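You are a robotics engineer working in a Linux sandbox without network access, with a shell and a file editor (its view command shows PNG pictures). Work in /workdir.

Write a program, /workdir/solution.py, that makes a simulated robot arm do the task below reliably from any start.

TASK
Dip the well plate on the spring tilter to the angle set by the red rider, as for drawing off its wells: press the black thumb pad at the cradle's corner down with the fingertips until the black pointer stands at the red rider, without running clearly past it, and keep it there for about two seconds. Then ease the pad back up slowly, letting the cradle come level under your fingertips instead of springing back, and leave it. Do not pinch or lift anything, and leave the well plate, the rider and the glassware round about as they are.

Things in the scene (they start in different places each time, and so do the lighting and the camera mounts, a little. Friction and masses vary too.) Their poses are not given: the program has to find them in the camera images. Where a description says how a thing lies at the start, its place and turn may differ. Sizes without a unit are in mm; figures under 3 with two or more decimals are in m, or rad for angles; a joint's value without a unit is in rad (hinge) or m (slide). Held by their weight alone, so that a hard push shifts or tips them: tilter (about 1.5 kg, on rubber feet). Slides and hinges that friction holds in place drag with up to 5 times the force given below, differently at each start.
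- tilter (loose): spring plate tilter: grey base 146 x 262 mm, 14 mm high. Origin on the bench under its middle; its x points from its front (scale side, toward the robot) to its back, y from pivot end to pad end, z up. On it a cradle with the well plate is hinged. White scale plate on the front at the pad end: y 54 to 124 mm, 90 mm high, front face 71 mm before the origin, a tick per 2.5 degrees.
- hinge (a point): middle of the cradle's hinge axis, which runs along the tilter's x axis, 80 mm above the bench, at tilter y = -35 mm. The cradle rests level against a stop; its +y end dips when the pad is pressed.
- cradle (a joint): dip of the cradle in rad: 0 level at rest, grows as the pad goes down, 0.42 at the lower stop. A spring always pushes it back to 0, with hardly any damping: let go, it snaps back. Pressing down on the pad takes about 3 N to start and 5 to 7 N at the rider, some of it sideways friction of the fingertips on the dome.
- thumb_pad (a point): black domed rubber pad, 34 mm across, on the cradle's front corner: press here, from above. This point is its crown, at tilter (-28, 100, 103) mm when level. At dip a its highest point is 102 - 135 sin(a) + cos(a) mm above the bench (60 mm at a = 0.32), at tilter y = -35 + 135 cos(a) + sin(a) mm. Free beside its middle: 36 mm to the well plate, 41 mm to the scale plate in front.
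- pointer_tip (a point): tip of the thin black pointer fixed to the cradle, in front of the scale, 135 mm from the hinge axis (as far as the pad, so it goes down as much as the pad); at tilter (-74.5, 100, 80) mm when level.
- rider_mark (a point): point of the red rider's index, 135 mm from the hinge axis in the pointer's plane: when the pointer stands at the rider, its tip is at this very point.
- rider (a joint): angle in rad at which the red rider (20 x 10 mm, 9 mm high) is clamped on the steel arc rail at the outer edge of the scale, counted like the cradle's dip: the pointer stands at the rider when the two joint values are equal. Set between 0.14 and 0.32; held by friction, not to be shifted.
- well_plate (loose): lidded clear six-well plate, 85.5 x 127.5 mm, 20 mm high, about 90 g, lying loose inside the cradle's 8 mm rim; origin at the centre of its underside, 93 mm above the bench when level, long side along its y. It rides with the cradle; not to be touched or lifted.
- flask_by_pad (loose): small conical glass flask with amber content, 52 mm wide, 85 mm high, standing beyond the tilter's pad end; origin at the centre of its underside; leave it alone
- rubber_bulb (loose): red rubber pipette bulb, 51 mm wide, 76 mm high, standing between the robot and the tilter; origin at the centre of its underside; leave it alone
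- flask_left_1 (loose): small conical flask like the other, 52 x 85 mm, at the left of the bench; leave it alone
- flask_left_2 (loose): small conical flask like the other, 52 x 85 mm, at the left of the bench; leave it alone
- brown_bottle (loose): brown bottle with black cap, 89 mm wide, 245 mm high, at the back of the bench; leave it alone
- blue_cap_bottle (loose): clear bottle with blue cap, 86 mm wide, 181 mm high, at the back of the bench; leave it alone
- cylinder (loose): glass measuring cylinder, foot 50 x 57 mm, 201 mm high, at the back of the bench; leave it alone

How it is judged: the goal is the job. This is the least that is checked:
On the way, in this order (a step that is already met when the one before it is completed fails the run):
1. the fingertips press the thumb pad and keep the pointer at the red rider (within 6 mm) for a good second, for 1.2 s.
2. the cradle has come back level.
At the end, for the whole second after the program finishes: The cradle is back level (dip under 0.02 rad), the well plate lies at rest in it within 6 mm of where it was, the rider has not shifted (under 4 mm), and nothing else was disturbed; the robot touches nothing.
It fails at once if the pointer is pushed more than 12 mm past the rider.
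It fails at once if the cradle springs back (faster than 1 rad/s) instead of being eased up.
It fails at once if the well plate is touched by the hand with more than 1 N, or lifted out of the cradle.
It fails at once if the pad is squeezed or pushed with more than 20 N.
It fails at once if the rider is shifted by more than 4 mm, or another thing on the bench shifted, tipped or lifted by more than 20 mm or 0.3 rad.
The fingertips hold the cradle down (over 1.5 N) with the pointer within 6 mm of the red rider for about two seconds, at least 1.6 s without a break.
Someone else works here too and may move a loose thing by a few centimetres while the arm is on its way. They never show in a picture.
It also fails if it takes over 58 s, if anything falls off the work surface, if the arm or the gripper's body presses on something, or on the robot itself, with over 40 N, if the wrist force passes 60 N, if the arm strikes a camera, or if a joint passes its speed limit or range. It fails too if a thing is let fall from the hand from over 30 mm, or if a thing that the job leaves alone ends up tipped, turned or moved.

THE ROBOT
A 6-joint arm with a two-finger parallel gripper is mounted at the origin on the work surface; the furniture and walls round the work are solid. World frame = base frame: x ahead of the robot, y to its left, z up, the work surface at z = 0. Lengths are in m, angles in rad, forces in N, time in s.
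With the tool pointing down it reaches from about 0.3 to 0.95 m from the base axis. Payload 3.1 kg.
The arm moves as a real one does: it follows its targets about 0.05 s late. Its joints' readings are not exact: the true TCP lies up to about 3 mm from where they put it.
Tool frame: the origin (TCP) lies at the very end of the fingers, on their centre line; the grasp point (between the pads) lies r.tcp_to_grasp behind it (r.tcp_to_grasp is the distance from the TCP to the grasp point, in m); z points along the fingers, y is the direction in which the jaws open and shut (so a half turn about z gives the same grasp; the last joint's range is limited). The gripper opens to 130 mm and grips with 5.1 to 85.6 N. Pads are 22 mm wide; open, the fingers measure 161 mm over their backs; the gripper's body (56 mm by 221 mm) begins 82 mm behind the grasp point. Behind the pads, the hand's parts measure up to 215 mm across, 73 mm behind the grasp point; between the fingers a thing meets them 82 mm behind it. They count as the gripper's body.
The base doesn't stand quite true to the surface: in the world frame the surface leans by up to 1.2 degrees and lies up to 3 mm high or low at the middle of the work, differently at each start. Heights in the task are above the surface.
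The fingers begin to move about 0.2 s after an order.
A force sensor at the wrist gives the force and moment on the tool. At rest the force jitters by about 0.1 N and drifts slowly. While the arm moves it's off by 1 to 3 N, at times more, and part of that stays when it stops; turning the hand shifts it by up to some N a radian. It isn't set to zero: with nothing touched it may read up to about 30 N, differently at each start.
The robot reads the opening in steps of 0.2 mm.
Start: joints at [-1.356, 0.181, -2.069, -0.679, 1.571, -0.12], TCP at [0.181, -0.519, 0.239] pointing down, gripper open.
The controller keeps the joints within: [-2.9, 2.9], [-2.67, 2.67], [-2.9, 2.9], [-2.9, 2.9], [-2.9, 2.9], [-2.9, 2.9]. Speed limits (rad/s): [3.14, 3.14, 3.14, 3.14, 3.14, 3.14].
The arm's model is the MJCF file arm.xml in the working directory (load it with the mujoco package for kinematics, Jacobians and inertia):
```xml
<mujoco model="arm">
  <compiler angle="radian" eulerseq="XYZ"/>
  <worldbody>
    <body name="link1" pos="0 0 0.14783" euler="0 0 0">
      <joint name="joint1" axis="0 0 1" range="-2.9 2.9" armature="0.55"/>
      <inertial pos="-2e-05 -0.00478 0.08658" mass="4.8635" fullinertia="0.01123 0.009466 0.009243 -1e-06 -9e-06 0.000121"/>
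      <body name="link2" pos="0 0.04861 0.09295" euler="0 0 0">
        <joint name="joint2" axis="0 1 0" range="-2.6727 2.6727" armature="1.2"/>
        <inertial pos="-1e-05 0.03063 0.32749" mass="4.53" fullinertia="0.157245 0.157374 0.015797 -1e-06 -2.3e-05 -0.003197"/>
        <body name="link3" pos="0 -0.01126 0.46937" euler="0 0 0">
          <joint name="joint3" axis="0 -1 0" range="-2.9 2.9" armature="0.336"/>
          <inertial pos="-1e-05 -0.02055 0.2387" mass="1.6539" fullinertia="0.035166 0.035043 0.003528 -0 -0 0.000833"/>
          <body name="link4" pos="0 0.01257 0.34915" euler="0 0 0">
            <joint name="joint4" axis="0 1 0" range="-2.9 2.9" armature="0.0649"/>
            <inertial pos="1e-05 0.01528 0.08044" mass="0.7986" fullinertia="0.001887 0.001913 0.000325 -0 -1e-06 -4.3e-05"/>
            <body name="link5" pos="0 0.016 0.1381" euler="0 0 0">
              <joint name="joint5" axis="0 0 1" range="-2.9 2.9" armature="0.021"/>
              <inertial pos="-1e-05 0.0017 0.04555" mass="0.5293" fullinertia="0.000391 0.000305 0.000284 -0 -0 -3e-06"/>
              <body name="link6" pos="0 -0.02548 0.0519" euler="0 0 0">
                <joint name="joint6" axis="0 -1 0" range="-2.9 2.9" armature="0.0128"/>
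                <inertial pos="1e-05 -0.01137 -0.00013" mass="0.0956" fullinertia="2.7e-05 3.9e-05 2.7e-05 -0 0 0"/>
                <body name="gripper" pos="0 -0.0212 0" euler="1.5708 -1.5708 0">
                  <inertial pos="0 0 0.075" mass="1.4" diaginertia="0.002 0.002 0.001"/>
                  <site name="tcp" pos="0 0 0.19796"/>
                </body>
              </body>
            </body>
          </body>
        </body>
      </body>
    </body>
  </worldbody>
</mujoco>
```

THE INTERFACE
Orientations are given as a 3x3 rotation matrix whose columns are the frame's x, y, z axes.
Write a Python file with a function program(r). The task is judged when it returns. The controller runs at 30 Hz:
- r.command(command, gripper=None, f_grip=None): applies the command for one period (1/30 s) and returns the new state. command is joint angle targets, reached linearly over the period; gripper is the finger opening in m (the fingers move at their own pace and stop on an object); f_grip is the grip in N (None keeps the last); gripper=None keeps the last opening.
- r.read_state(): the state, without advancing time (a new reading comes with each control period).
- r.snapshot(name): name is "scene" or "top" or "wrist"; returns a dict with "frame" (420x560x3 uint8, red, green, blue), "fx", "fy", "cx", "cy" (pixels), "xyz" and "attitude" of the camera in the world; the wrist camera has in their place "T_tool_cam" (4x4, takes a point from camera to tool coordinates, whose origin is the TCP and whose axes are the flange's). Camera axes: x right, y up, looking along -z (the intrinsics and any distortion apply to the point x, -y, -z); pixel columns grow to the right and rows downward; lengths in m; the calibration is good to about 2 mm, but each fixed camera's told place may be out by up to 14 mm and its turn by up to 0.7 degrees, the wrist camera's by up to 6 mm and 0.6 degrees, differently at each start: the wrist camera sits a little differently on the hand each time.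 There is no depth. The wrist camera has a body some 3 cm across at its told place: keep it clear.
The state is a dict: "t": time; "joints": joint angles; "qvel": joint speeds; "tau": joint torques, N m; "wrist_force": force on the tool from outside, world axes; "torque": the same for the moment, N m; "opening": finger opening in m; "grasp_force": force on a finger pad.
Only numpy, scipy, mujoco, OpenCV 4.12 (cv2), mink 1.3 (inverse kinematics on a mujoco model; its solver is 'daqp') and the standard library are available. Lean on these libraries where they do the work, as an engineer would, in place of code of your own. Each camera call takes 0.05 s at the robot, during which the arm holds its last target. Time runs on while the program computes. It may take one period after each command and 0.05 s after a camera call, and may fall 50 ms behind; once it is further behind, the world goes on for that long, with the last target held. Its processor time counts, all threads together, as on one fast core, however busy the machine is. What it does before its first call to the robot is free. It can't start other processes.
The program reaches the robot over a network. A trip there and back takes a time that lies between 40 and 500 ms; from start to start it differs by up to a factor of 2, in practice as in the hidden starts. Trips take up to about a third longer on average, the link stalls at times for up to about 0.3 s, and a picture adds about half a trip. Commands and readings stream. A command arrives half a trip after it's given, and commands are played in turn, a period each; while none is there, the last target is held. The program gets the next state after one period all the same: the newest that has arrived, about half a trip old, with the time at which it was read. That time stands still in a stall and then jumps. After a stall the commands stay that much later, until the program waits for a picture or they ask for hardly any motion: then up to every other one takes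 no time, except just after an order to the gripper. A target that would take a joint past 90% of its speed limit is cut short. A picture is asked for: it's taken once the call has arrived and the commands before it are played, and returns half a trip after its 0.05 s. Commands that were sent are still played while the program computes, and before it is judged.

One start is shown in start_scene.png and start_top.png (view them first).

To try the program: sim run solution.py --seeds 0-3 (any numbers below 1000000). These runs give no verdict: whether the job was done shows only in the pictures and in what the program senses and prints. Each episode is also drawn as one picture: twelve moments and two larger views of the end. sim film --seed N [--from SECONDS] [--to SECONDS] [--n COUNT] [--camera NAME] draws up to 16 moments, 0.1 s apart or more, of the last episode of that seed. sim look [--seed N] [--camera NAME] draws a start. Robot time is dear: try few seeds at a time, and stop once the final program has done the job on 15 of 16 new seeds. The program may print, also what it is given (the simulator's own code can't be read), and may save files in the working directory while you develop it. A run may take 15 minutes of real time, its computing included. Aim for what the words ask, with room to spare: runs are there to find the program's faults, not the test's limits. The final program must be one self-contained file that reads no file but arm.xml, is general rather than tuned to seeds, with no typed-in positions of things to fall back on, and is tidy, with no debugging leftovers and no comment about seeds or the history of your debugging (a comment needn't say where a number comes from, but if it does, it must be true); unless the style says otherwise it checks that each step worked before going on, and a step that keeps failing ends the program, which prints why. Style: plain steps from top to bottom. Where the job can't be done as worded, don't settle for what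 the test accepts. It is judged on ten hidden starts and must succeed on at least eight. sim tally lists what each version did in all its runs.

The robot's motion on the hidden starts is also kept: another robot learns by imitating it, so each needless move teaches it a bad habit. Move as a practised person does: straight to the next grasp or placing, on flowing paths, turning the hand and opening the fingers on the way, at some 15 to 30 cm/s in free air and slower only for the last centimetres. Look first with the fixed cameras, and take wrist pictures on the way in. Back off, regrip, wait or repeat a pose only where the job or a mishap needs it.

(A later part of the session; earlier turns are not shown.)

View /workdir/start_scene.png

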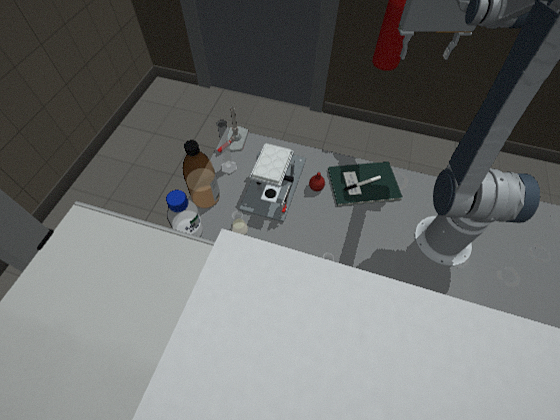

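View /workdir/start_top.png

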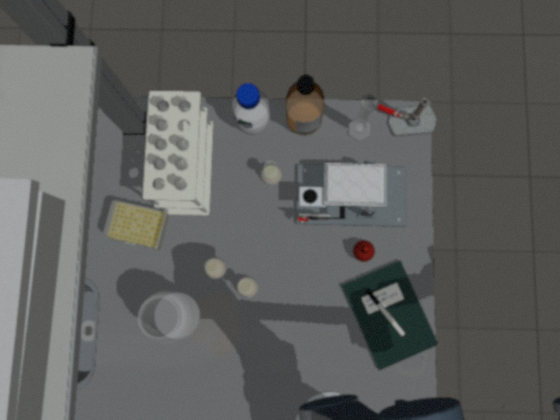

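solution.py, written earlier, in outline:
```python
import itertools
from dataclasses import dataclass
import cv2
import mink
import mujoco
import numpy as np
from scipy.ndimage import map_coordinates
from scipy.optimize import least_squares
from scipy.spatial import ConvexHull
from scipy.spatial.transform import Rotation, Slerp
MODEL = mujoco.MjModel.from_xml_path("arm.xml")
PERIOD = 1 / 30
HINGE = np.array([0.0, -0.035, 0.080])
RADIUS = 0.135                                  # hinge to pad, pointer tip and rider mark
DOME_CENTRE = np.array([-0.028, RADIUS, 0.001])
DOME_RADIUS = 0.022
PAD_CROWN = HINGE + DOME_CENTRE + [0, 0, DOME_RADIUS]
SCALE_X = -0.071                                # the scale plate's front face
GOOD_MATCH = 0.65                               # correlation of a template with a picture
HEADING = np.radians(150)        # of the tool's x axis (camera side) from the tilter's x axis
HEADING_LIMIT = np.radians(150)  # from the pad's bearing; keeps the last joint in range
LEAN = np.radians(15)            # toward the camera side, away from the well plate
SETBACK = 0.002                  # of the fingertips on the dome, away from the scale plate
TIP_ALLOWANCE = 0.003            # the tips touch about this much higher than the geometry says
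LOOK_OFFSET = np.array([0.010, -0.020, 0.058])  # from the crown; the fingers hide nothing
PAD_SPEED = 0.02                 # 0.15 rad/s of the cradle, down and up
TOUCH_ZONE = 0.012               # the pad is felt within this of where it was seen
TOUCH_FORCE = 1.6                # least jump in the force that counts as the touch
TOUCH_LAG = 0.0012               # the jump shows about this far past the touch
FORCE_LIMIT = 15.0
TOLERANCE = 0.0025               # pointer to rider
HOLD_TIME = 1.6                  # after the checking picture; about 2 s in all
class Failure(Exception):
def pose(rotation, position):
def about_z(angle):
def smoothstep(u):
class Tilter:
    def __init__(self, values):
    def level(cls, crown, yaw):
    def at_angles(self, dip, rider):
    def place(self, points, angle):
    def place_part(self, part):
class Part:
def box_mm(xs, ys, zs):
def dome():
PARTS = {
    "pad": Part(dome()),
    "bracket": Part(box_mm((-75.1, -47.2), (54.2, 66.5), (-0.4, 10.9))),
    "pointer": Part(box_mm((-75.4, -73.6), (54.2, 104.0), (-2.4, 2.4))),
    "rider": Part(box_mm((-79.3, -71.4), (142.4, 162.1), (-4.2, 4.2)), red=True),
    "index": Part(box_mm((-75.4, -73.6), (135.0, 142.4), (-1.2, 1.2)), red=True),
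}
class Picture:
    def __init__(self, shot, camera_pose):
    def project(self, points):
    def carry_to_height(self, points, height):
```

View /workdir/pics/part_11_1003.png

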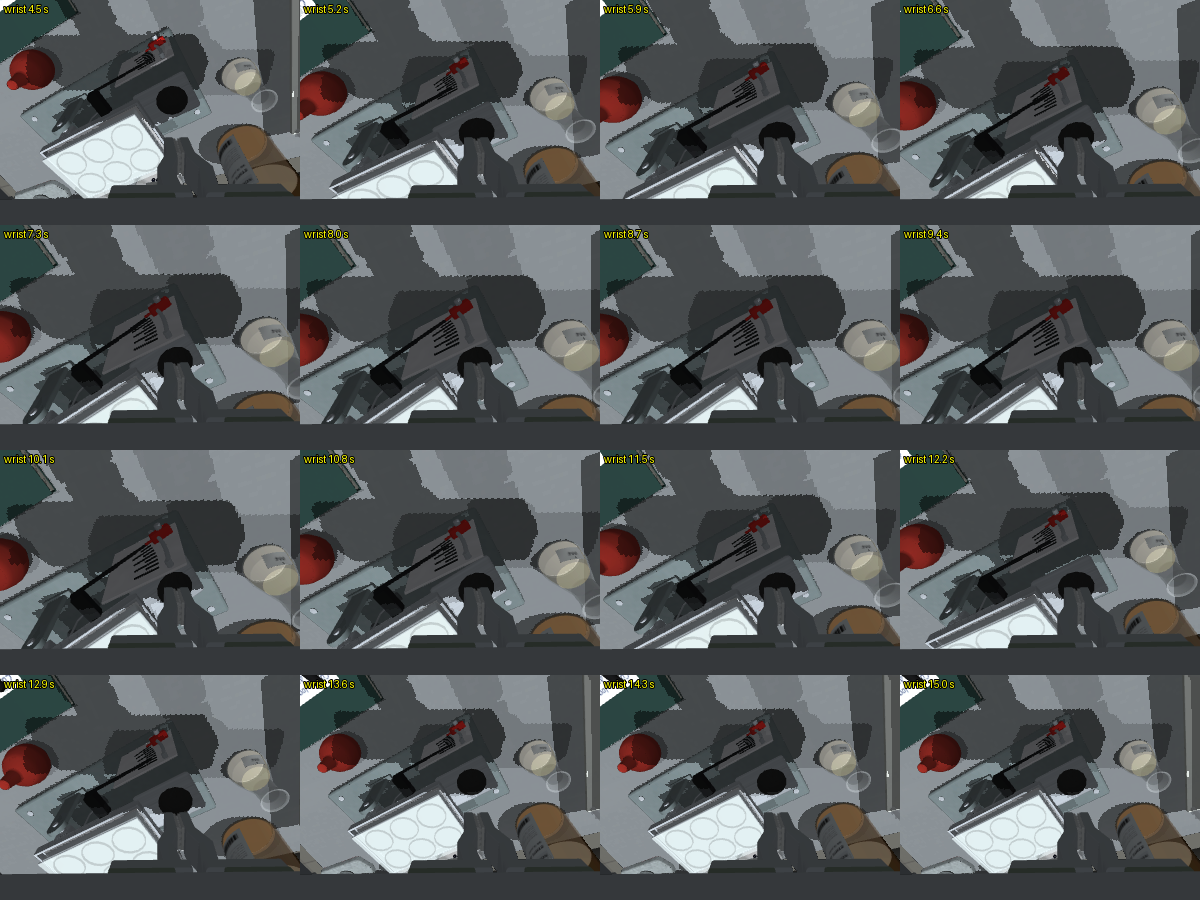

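```bash
cd /workdir; sim run solution.py --seeds 1004-1008 | grep -v drawn; sim run solution.py --seeds 158| grep -v drawn; sim run solution.py --seeds 168 | grep -v drawn
```

```bash
cd /workdir; cat > dev/plate.py <<'E'
import sys;sys.path.insert(0,'.')
from solution import *
import pickle,glob
class R:
    def read_state(s): return {'joints':np.array([-1.356, 0.181, -2.069, -0.679, 1.571, -0.12]),'t':0}
arm=Arm(R()); ims=[]
for f in sorted(glob.glob('data/r_*')):
    log,shots=pickle.load(open(f,'rb'))
    x=shots[0][1]; g=find_from_afar(Picture(x,pose(x['attitude'],x['xyz'])))[0]
    W=[(Picture(x,arm.tool_pose(q)@x['T_tool_cam'])) for n,x,q,st,i in shots if n=='wrist']
    if len(W)<3: continue
    o=[]
    for p in (W[-3],W[-1]):
        t=measure_at_rest(p,find_black_parts(p,g)[0])
        if t is None or t.rider<.27: break
        X,Y=np.meshgrid(np.arange(-60,55,.35),np.arange(80,-80,-.35))
        P=np.stack([X,Y,X*0+113],-1)/1e3@t.rotation.T+t.origin
        o.append(cv2.remap(p.frame[...,1],p.project(P).astype(np.float32),None,cv2.INTER_CUBIC))
    if len(o)==2: ims.append(np.dstack([o[0],o[0],o[1]]))
cv2.imwrite('pics/z.png',(255*(np.hstack(ims)/255.)**2).astype(np.uint8))
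E
python dev/plate.py
```

View /workdir/pics/z.png

```text
seed 1004: ran (14.89 s, 0.11 s of it while the program computed)
  peaks (forces smoothed over 0.04 s; joint_speed as a share of its limit): {'wrist_N': 6.95, 'joint_speed': 0.36}
  printed:
    Held at 0.216 rad, with the rider at 0.216 rad.
    The cradle is level again (0.005 rad).
seed 1005: ran (15.53 s, 0.06 s of it while the program computed)
  peaks (forces smoothed over 0.04 s; joint_speed as a share of its limit): {'wrist_N': 5.59, 'joint_speed': 0.36}
  printed:
    Held at 0.282 rad, with the rider at 0.283 rad.
    The cradle is level again (-0.001 rad).
seed 1006: ran (13.68 s, 0.07 s of it while the program computed)
  peaks (forces smoothed over 0.04 s; joint_speed as a share of its limit): {'wrist_N': 5.72, 'joint_speed': 0.35}
  printed:
    Held at 0.258 rad, with the rider at 0.268 rad.
    The cradle is level again (-0.001 rad).
seed 1007: ran (14.0 s, 0.06 s of it while the program computed)
  peaks (forces smoothed over 0.04 s; joint_speed as a share of its limit): {'wrist_N': 6.75, 'joint_speed': 0.35}
  printed:
    Held at 0.210 rad, with the rider at 0.214 rad.
    The cradle is level again (0.001 rad).
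seed 1008: ran (15.42 s, 0.06 s of it while the program computed)
  peaks (forces smoothed over 0.04 s; joint_speed as a share of its limit): {'wrist_N': 6.73, 'joint_speed': 0.35}
  printed:
    Held at 0.206 rad, with the rider at 0.205 rad.
    The cradle is level again (0.007 rad).
5 run
seed 158: ran (13.77 s)
  peaks (forces smoothed over 0.04 s; joint_speed as a share of its limit): {'wrist_N': 7.33, 'joint_speed': 0.36}
  printed:
    Held at 0.169 rad, with the rider at 0.173 rad.
    The cradle is level again (0.002 rad).
1 run
seed 168: ran (14.08 s, 0.07 s of it while the program computed)
  peaks (forces smoothed over 0.04 s; joint_speed as a share of its limit): {'wrist_N': 5.23, 'joint_speed': 0.35}
  printed:
    Held at 0.224 rad, with the rider at 0.228 rad.
    The cradle is level again (0.001 rad).
1 run
```

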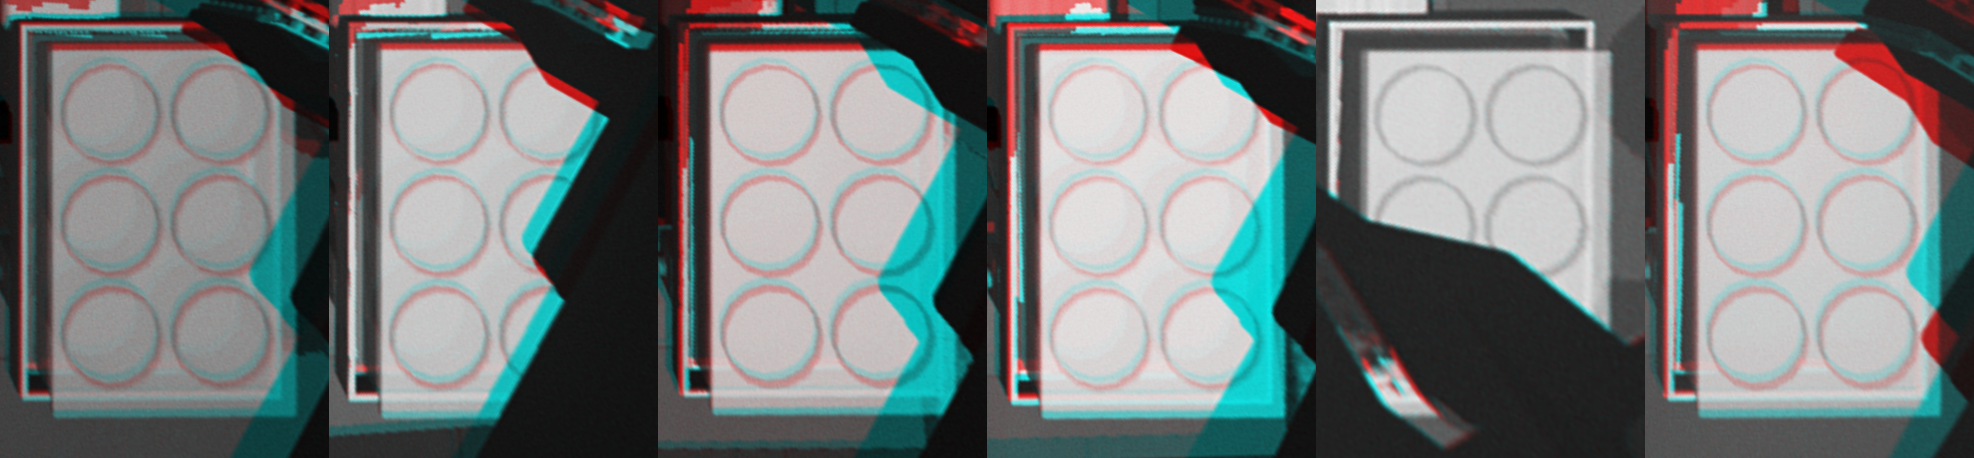

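```bash
cd /workdir; sim run solution.py --seeds 1009-1013 | grep -v drawn; sim tally
S="$(seq 1000 1013) 158 168"
for s in $S; do sim film --seed $s --from 8.5 --to 8.6 --n 1 --camera wrist; done > /tmp/fw
for s in $S; do sim film --seed $s --from 0 --to 20 --n 2 --camera top; done > /tmp/ft
python - <<'E'
import cv2
for f in('/tmp/fw','/tmp/ft'): print(cv2.imread(open(f).readline().split()[-1]).shape)
E
```

```text
seed 1009: ran (12.73 s)
  peaks (forces smoothed over 0.04 s; joint_speed as a share of its limit): {'wrist_N': 4.57, 'joint_speed': 0.36}
  printed:
    Held at 0.157 rad, with the rider at 0.161 rad.
    The cradle is level again (0.007 rad).
seed 1010: ran (13.08 s, 0.14 s of it while the program computed)
  peaks (forces smoothed over 0.04 s; joint_speed as a share of its limit): {'wrist_N': 4.65, 'joint_speed': 0.36}
  printed:
    Held at 0.164 rad, with the rider at 0.163 rad.
    The cradle is level again (0.007 rad).
seed 1011: ran (15.6 s)
  peaks (forces smoothed over 0.04 s; joint_speed as a share of its limit): {'wrist_N': 6.46, 'joint_speed': 0.34}
  printed:
    Held at 0.321 rad, with the rider at 0.327 rad.
    The cradle is level again (0.005 rad).
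seed 1012: ran (15.58 s, 0.11 s of it while the program computed)
  peaks (forces smoothed over 0.04 s; joint_speed as a share of its limit): {'wrist_N': 5.77, 'joint_speed': 0.36}
  printed:
    Held at 0.333 rad, with the rider at 0.334 rad.
    The cradle is level again (0.007 rad).
seed 1013: ran (14.85 s)
  peaks (forces smoothed over 0.04 s; joint_speed as a share of its limit): {'wrist_N': 6.72, 'joint_speed': 0.35}
  printed:
    Held at 0.279 rad, with the rider at 0.285 rad.
    The cradle is level again (0.003 rad).
5 run
version 1, dev/grab.py: 2 runs, on seeds 0-1; peak wrist force 0 N, highest fall 0 mm, largest shift of a thing to be left alone 1 mm
version 2, dev/views.py: 2 runs, on seeds 2-3; peak wrist force 4 N, highest fall 0 mm, largest shift of a thing to be left alone 2 mm
version 3, dev/rec.py: 10 runs, on seeds 0-1,4-11; peak wrist force 10 N, highest fall 0 mm, largest shift of a thing to be left alone 2 mm
version 4, dev/inj_a.py: 1 runs, on seeds 12; peak wrist force 7 N, highest fall 0 mm, largest shift of a thing to be left alone 2 mm
version 5, dev/inj_b.py: 2 runs, on seeds 13; peak wrist force 7 N, highest fall 0 mm, largest shift of a thing to be left alone 2 mm
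version 6, dev/inj_c.py: 1 runs, on seeds 14; peak wrist force 7 N, highest fall 0 mm, largest shift of a thing to be left alone 1 mm
version 7, dev/inj_d.py: 1 runs, on seeds 15; peak wrist force 7 N, highest fall 0 mm, largest shift of a thing to be left alone 1 mm
version 8, dev/inj_e.py: 2 runs, on seeds 16; peak wrist force 5 N, highest fall 0 mm, largest shift of a thing to be left alone 0 mm
version 9, solution.py as it stands: 16 runs, on seeds 158,168,1000-1013; peak wrist force 7 N, highest fall 0 mm, largest shift of a thing to be left alone 2 mm
(450, 1200, 3)
(450, 1200, 3)
```

```bash
cd /workdir; python - <<'E'
import cv2,numpy as np
W=[];T=[]
for l in open('/tmp/fw'):
    f=l.split()[-1]; im=cv2.imread(f)[:450,:600]; o=cv2.resize(im[90:340,130:440],None,fx=1.5,fy=1.5,interpolation=cv2.INTER_CUBIC); o=(255*(o/255.)**.65).astype(np.uint8)
    cv2.putText(o,f.split('_')[-1][:-4],(5,20),0,.7,(0,255,255),2); W.append(o)
for l in open('/tmp/ft'):
    f=l.split()[-1]; im=cv2.imread(f,0); a,b=im[:,:600],im[:,600:]
    o=cv2.resize(np.dstack([a,a,b])[70:350,160:490],None,fx=1.4,fy=1.4); cv2.putText(o,f.split('_')[-1][:-4],(5,20),0,.7,(0,255,255),2); T.append(o)
for n,L in(('a',W),('b',T)): cv2.imwrite('pics/%s.png'%n,np.vstack([np.hstack(L[i:i+4]) for i in range(0,16,4)]))
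E
```

View /workdir/pics/a.png

View /workdir/pics/b.png

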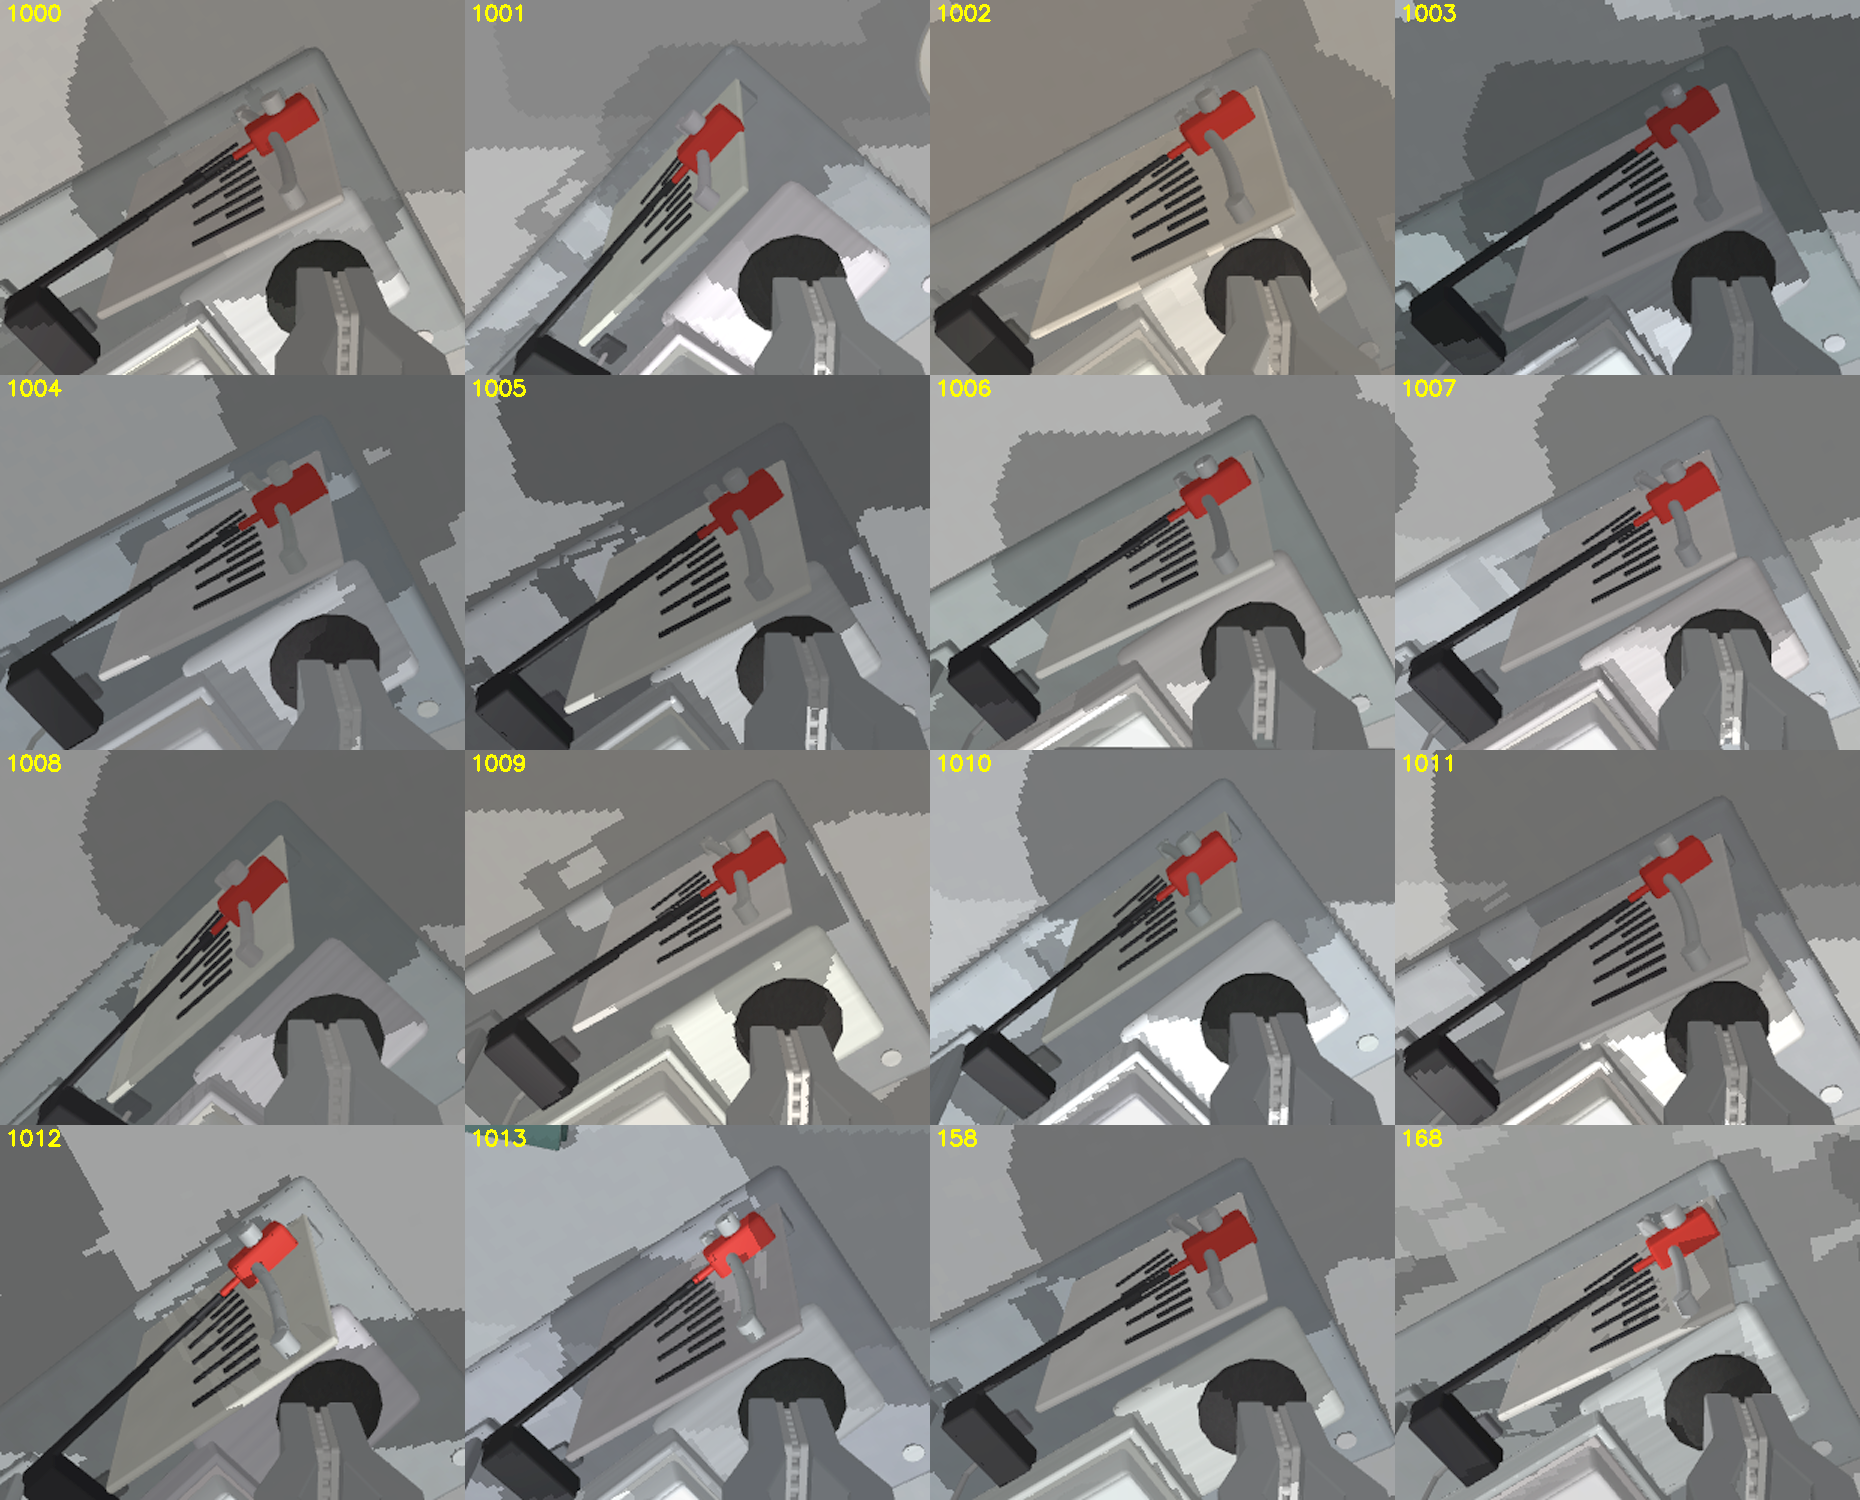

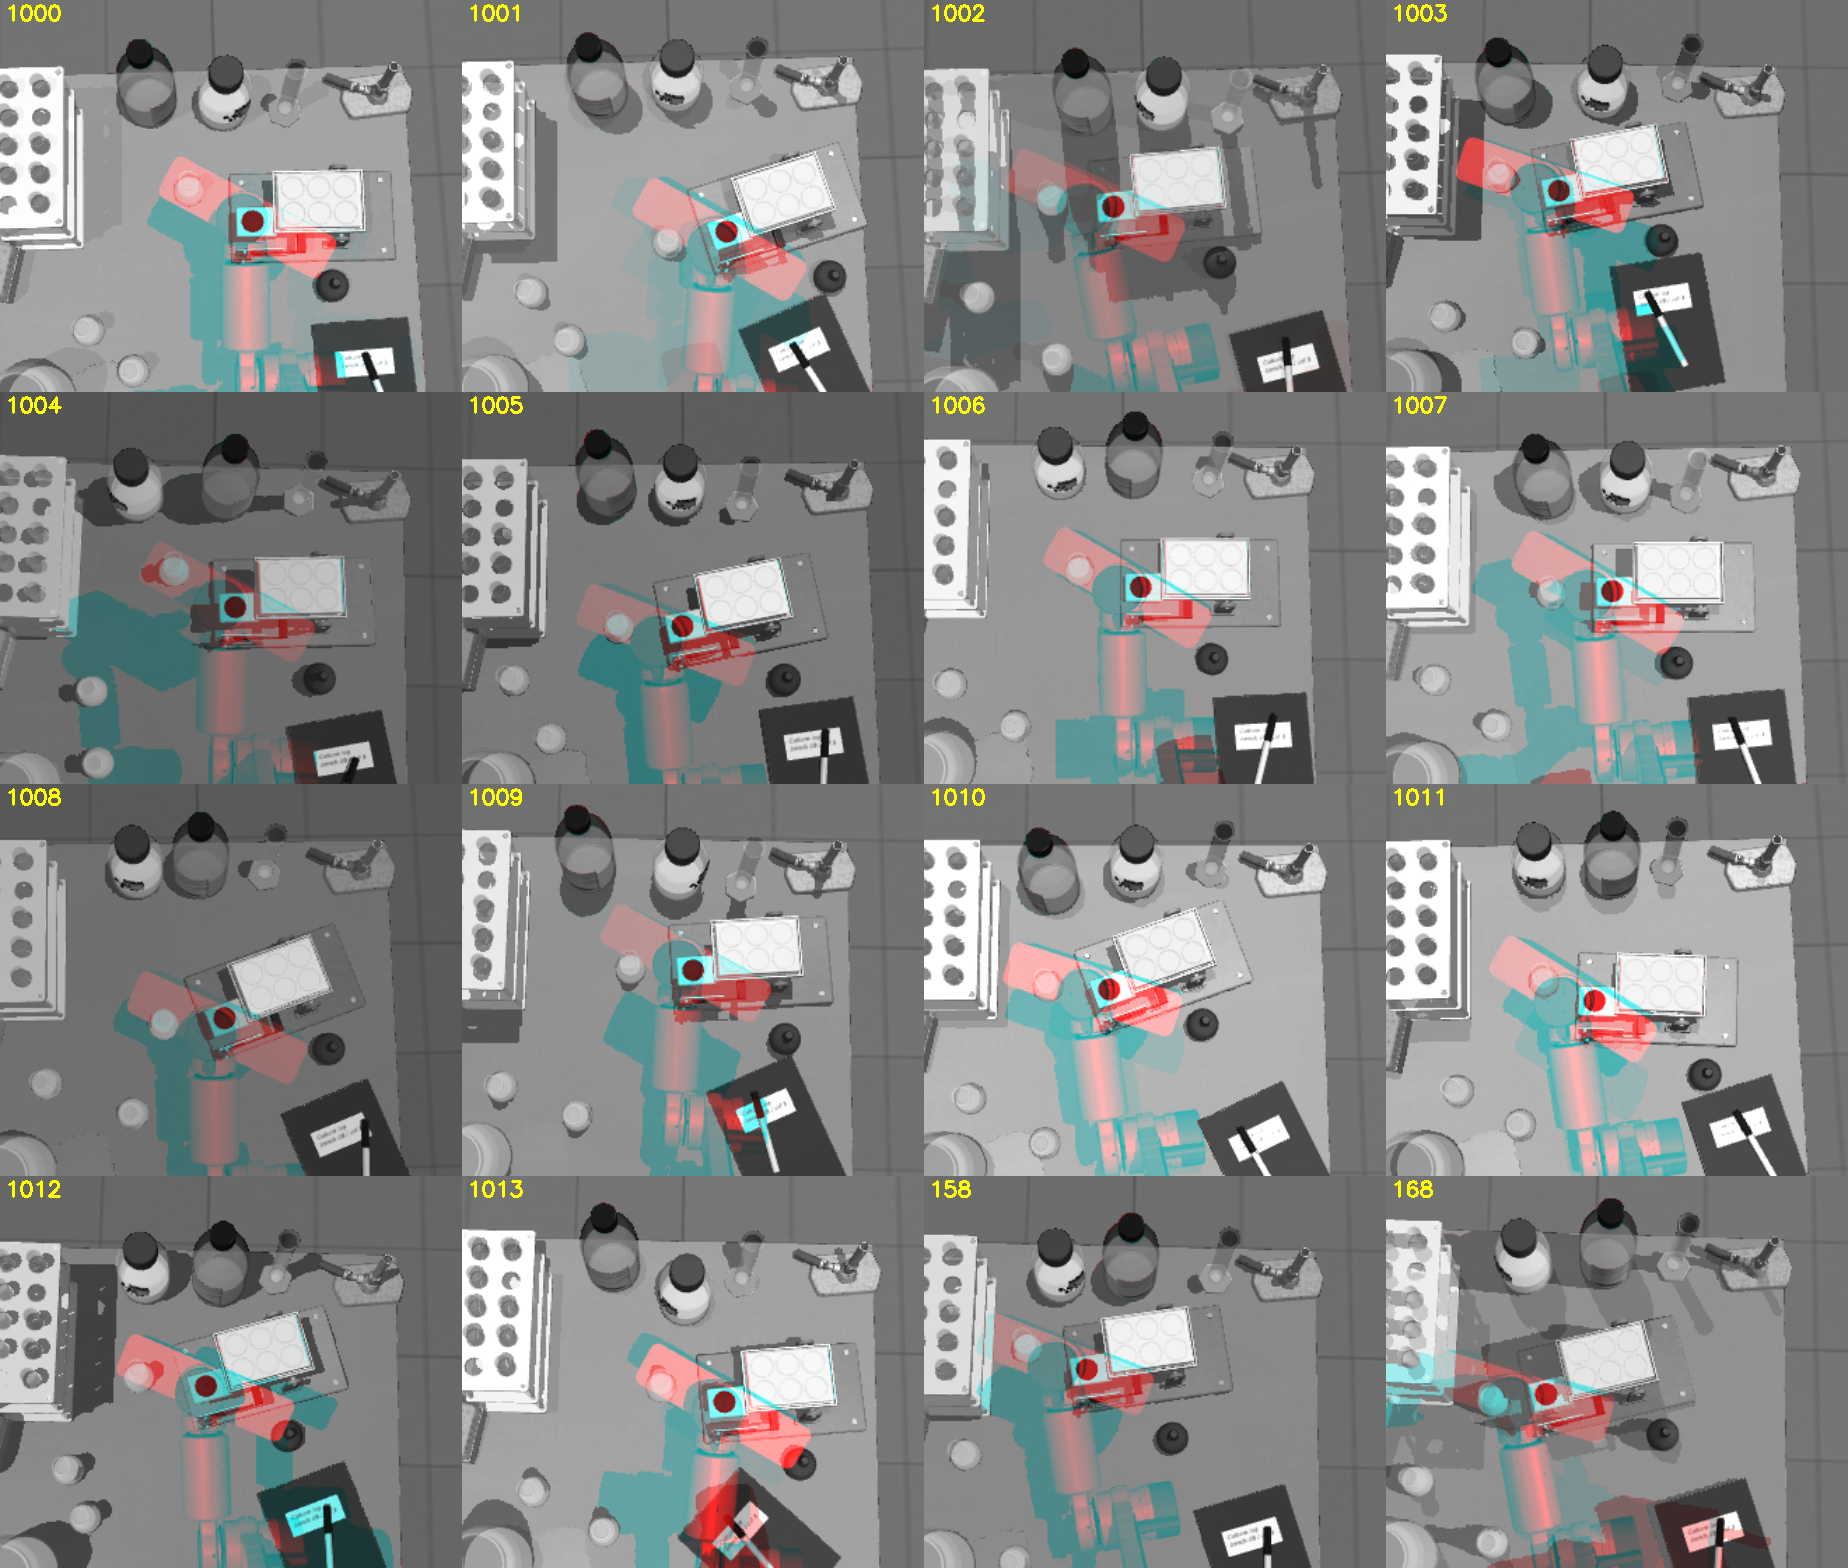

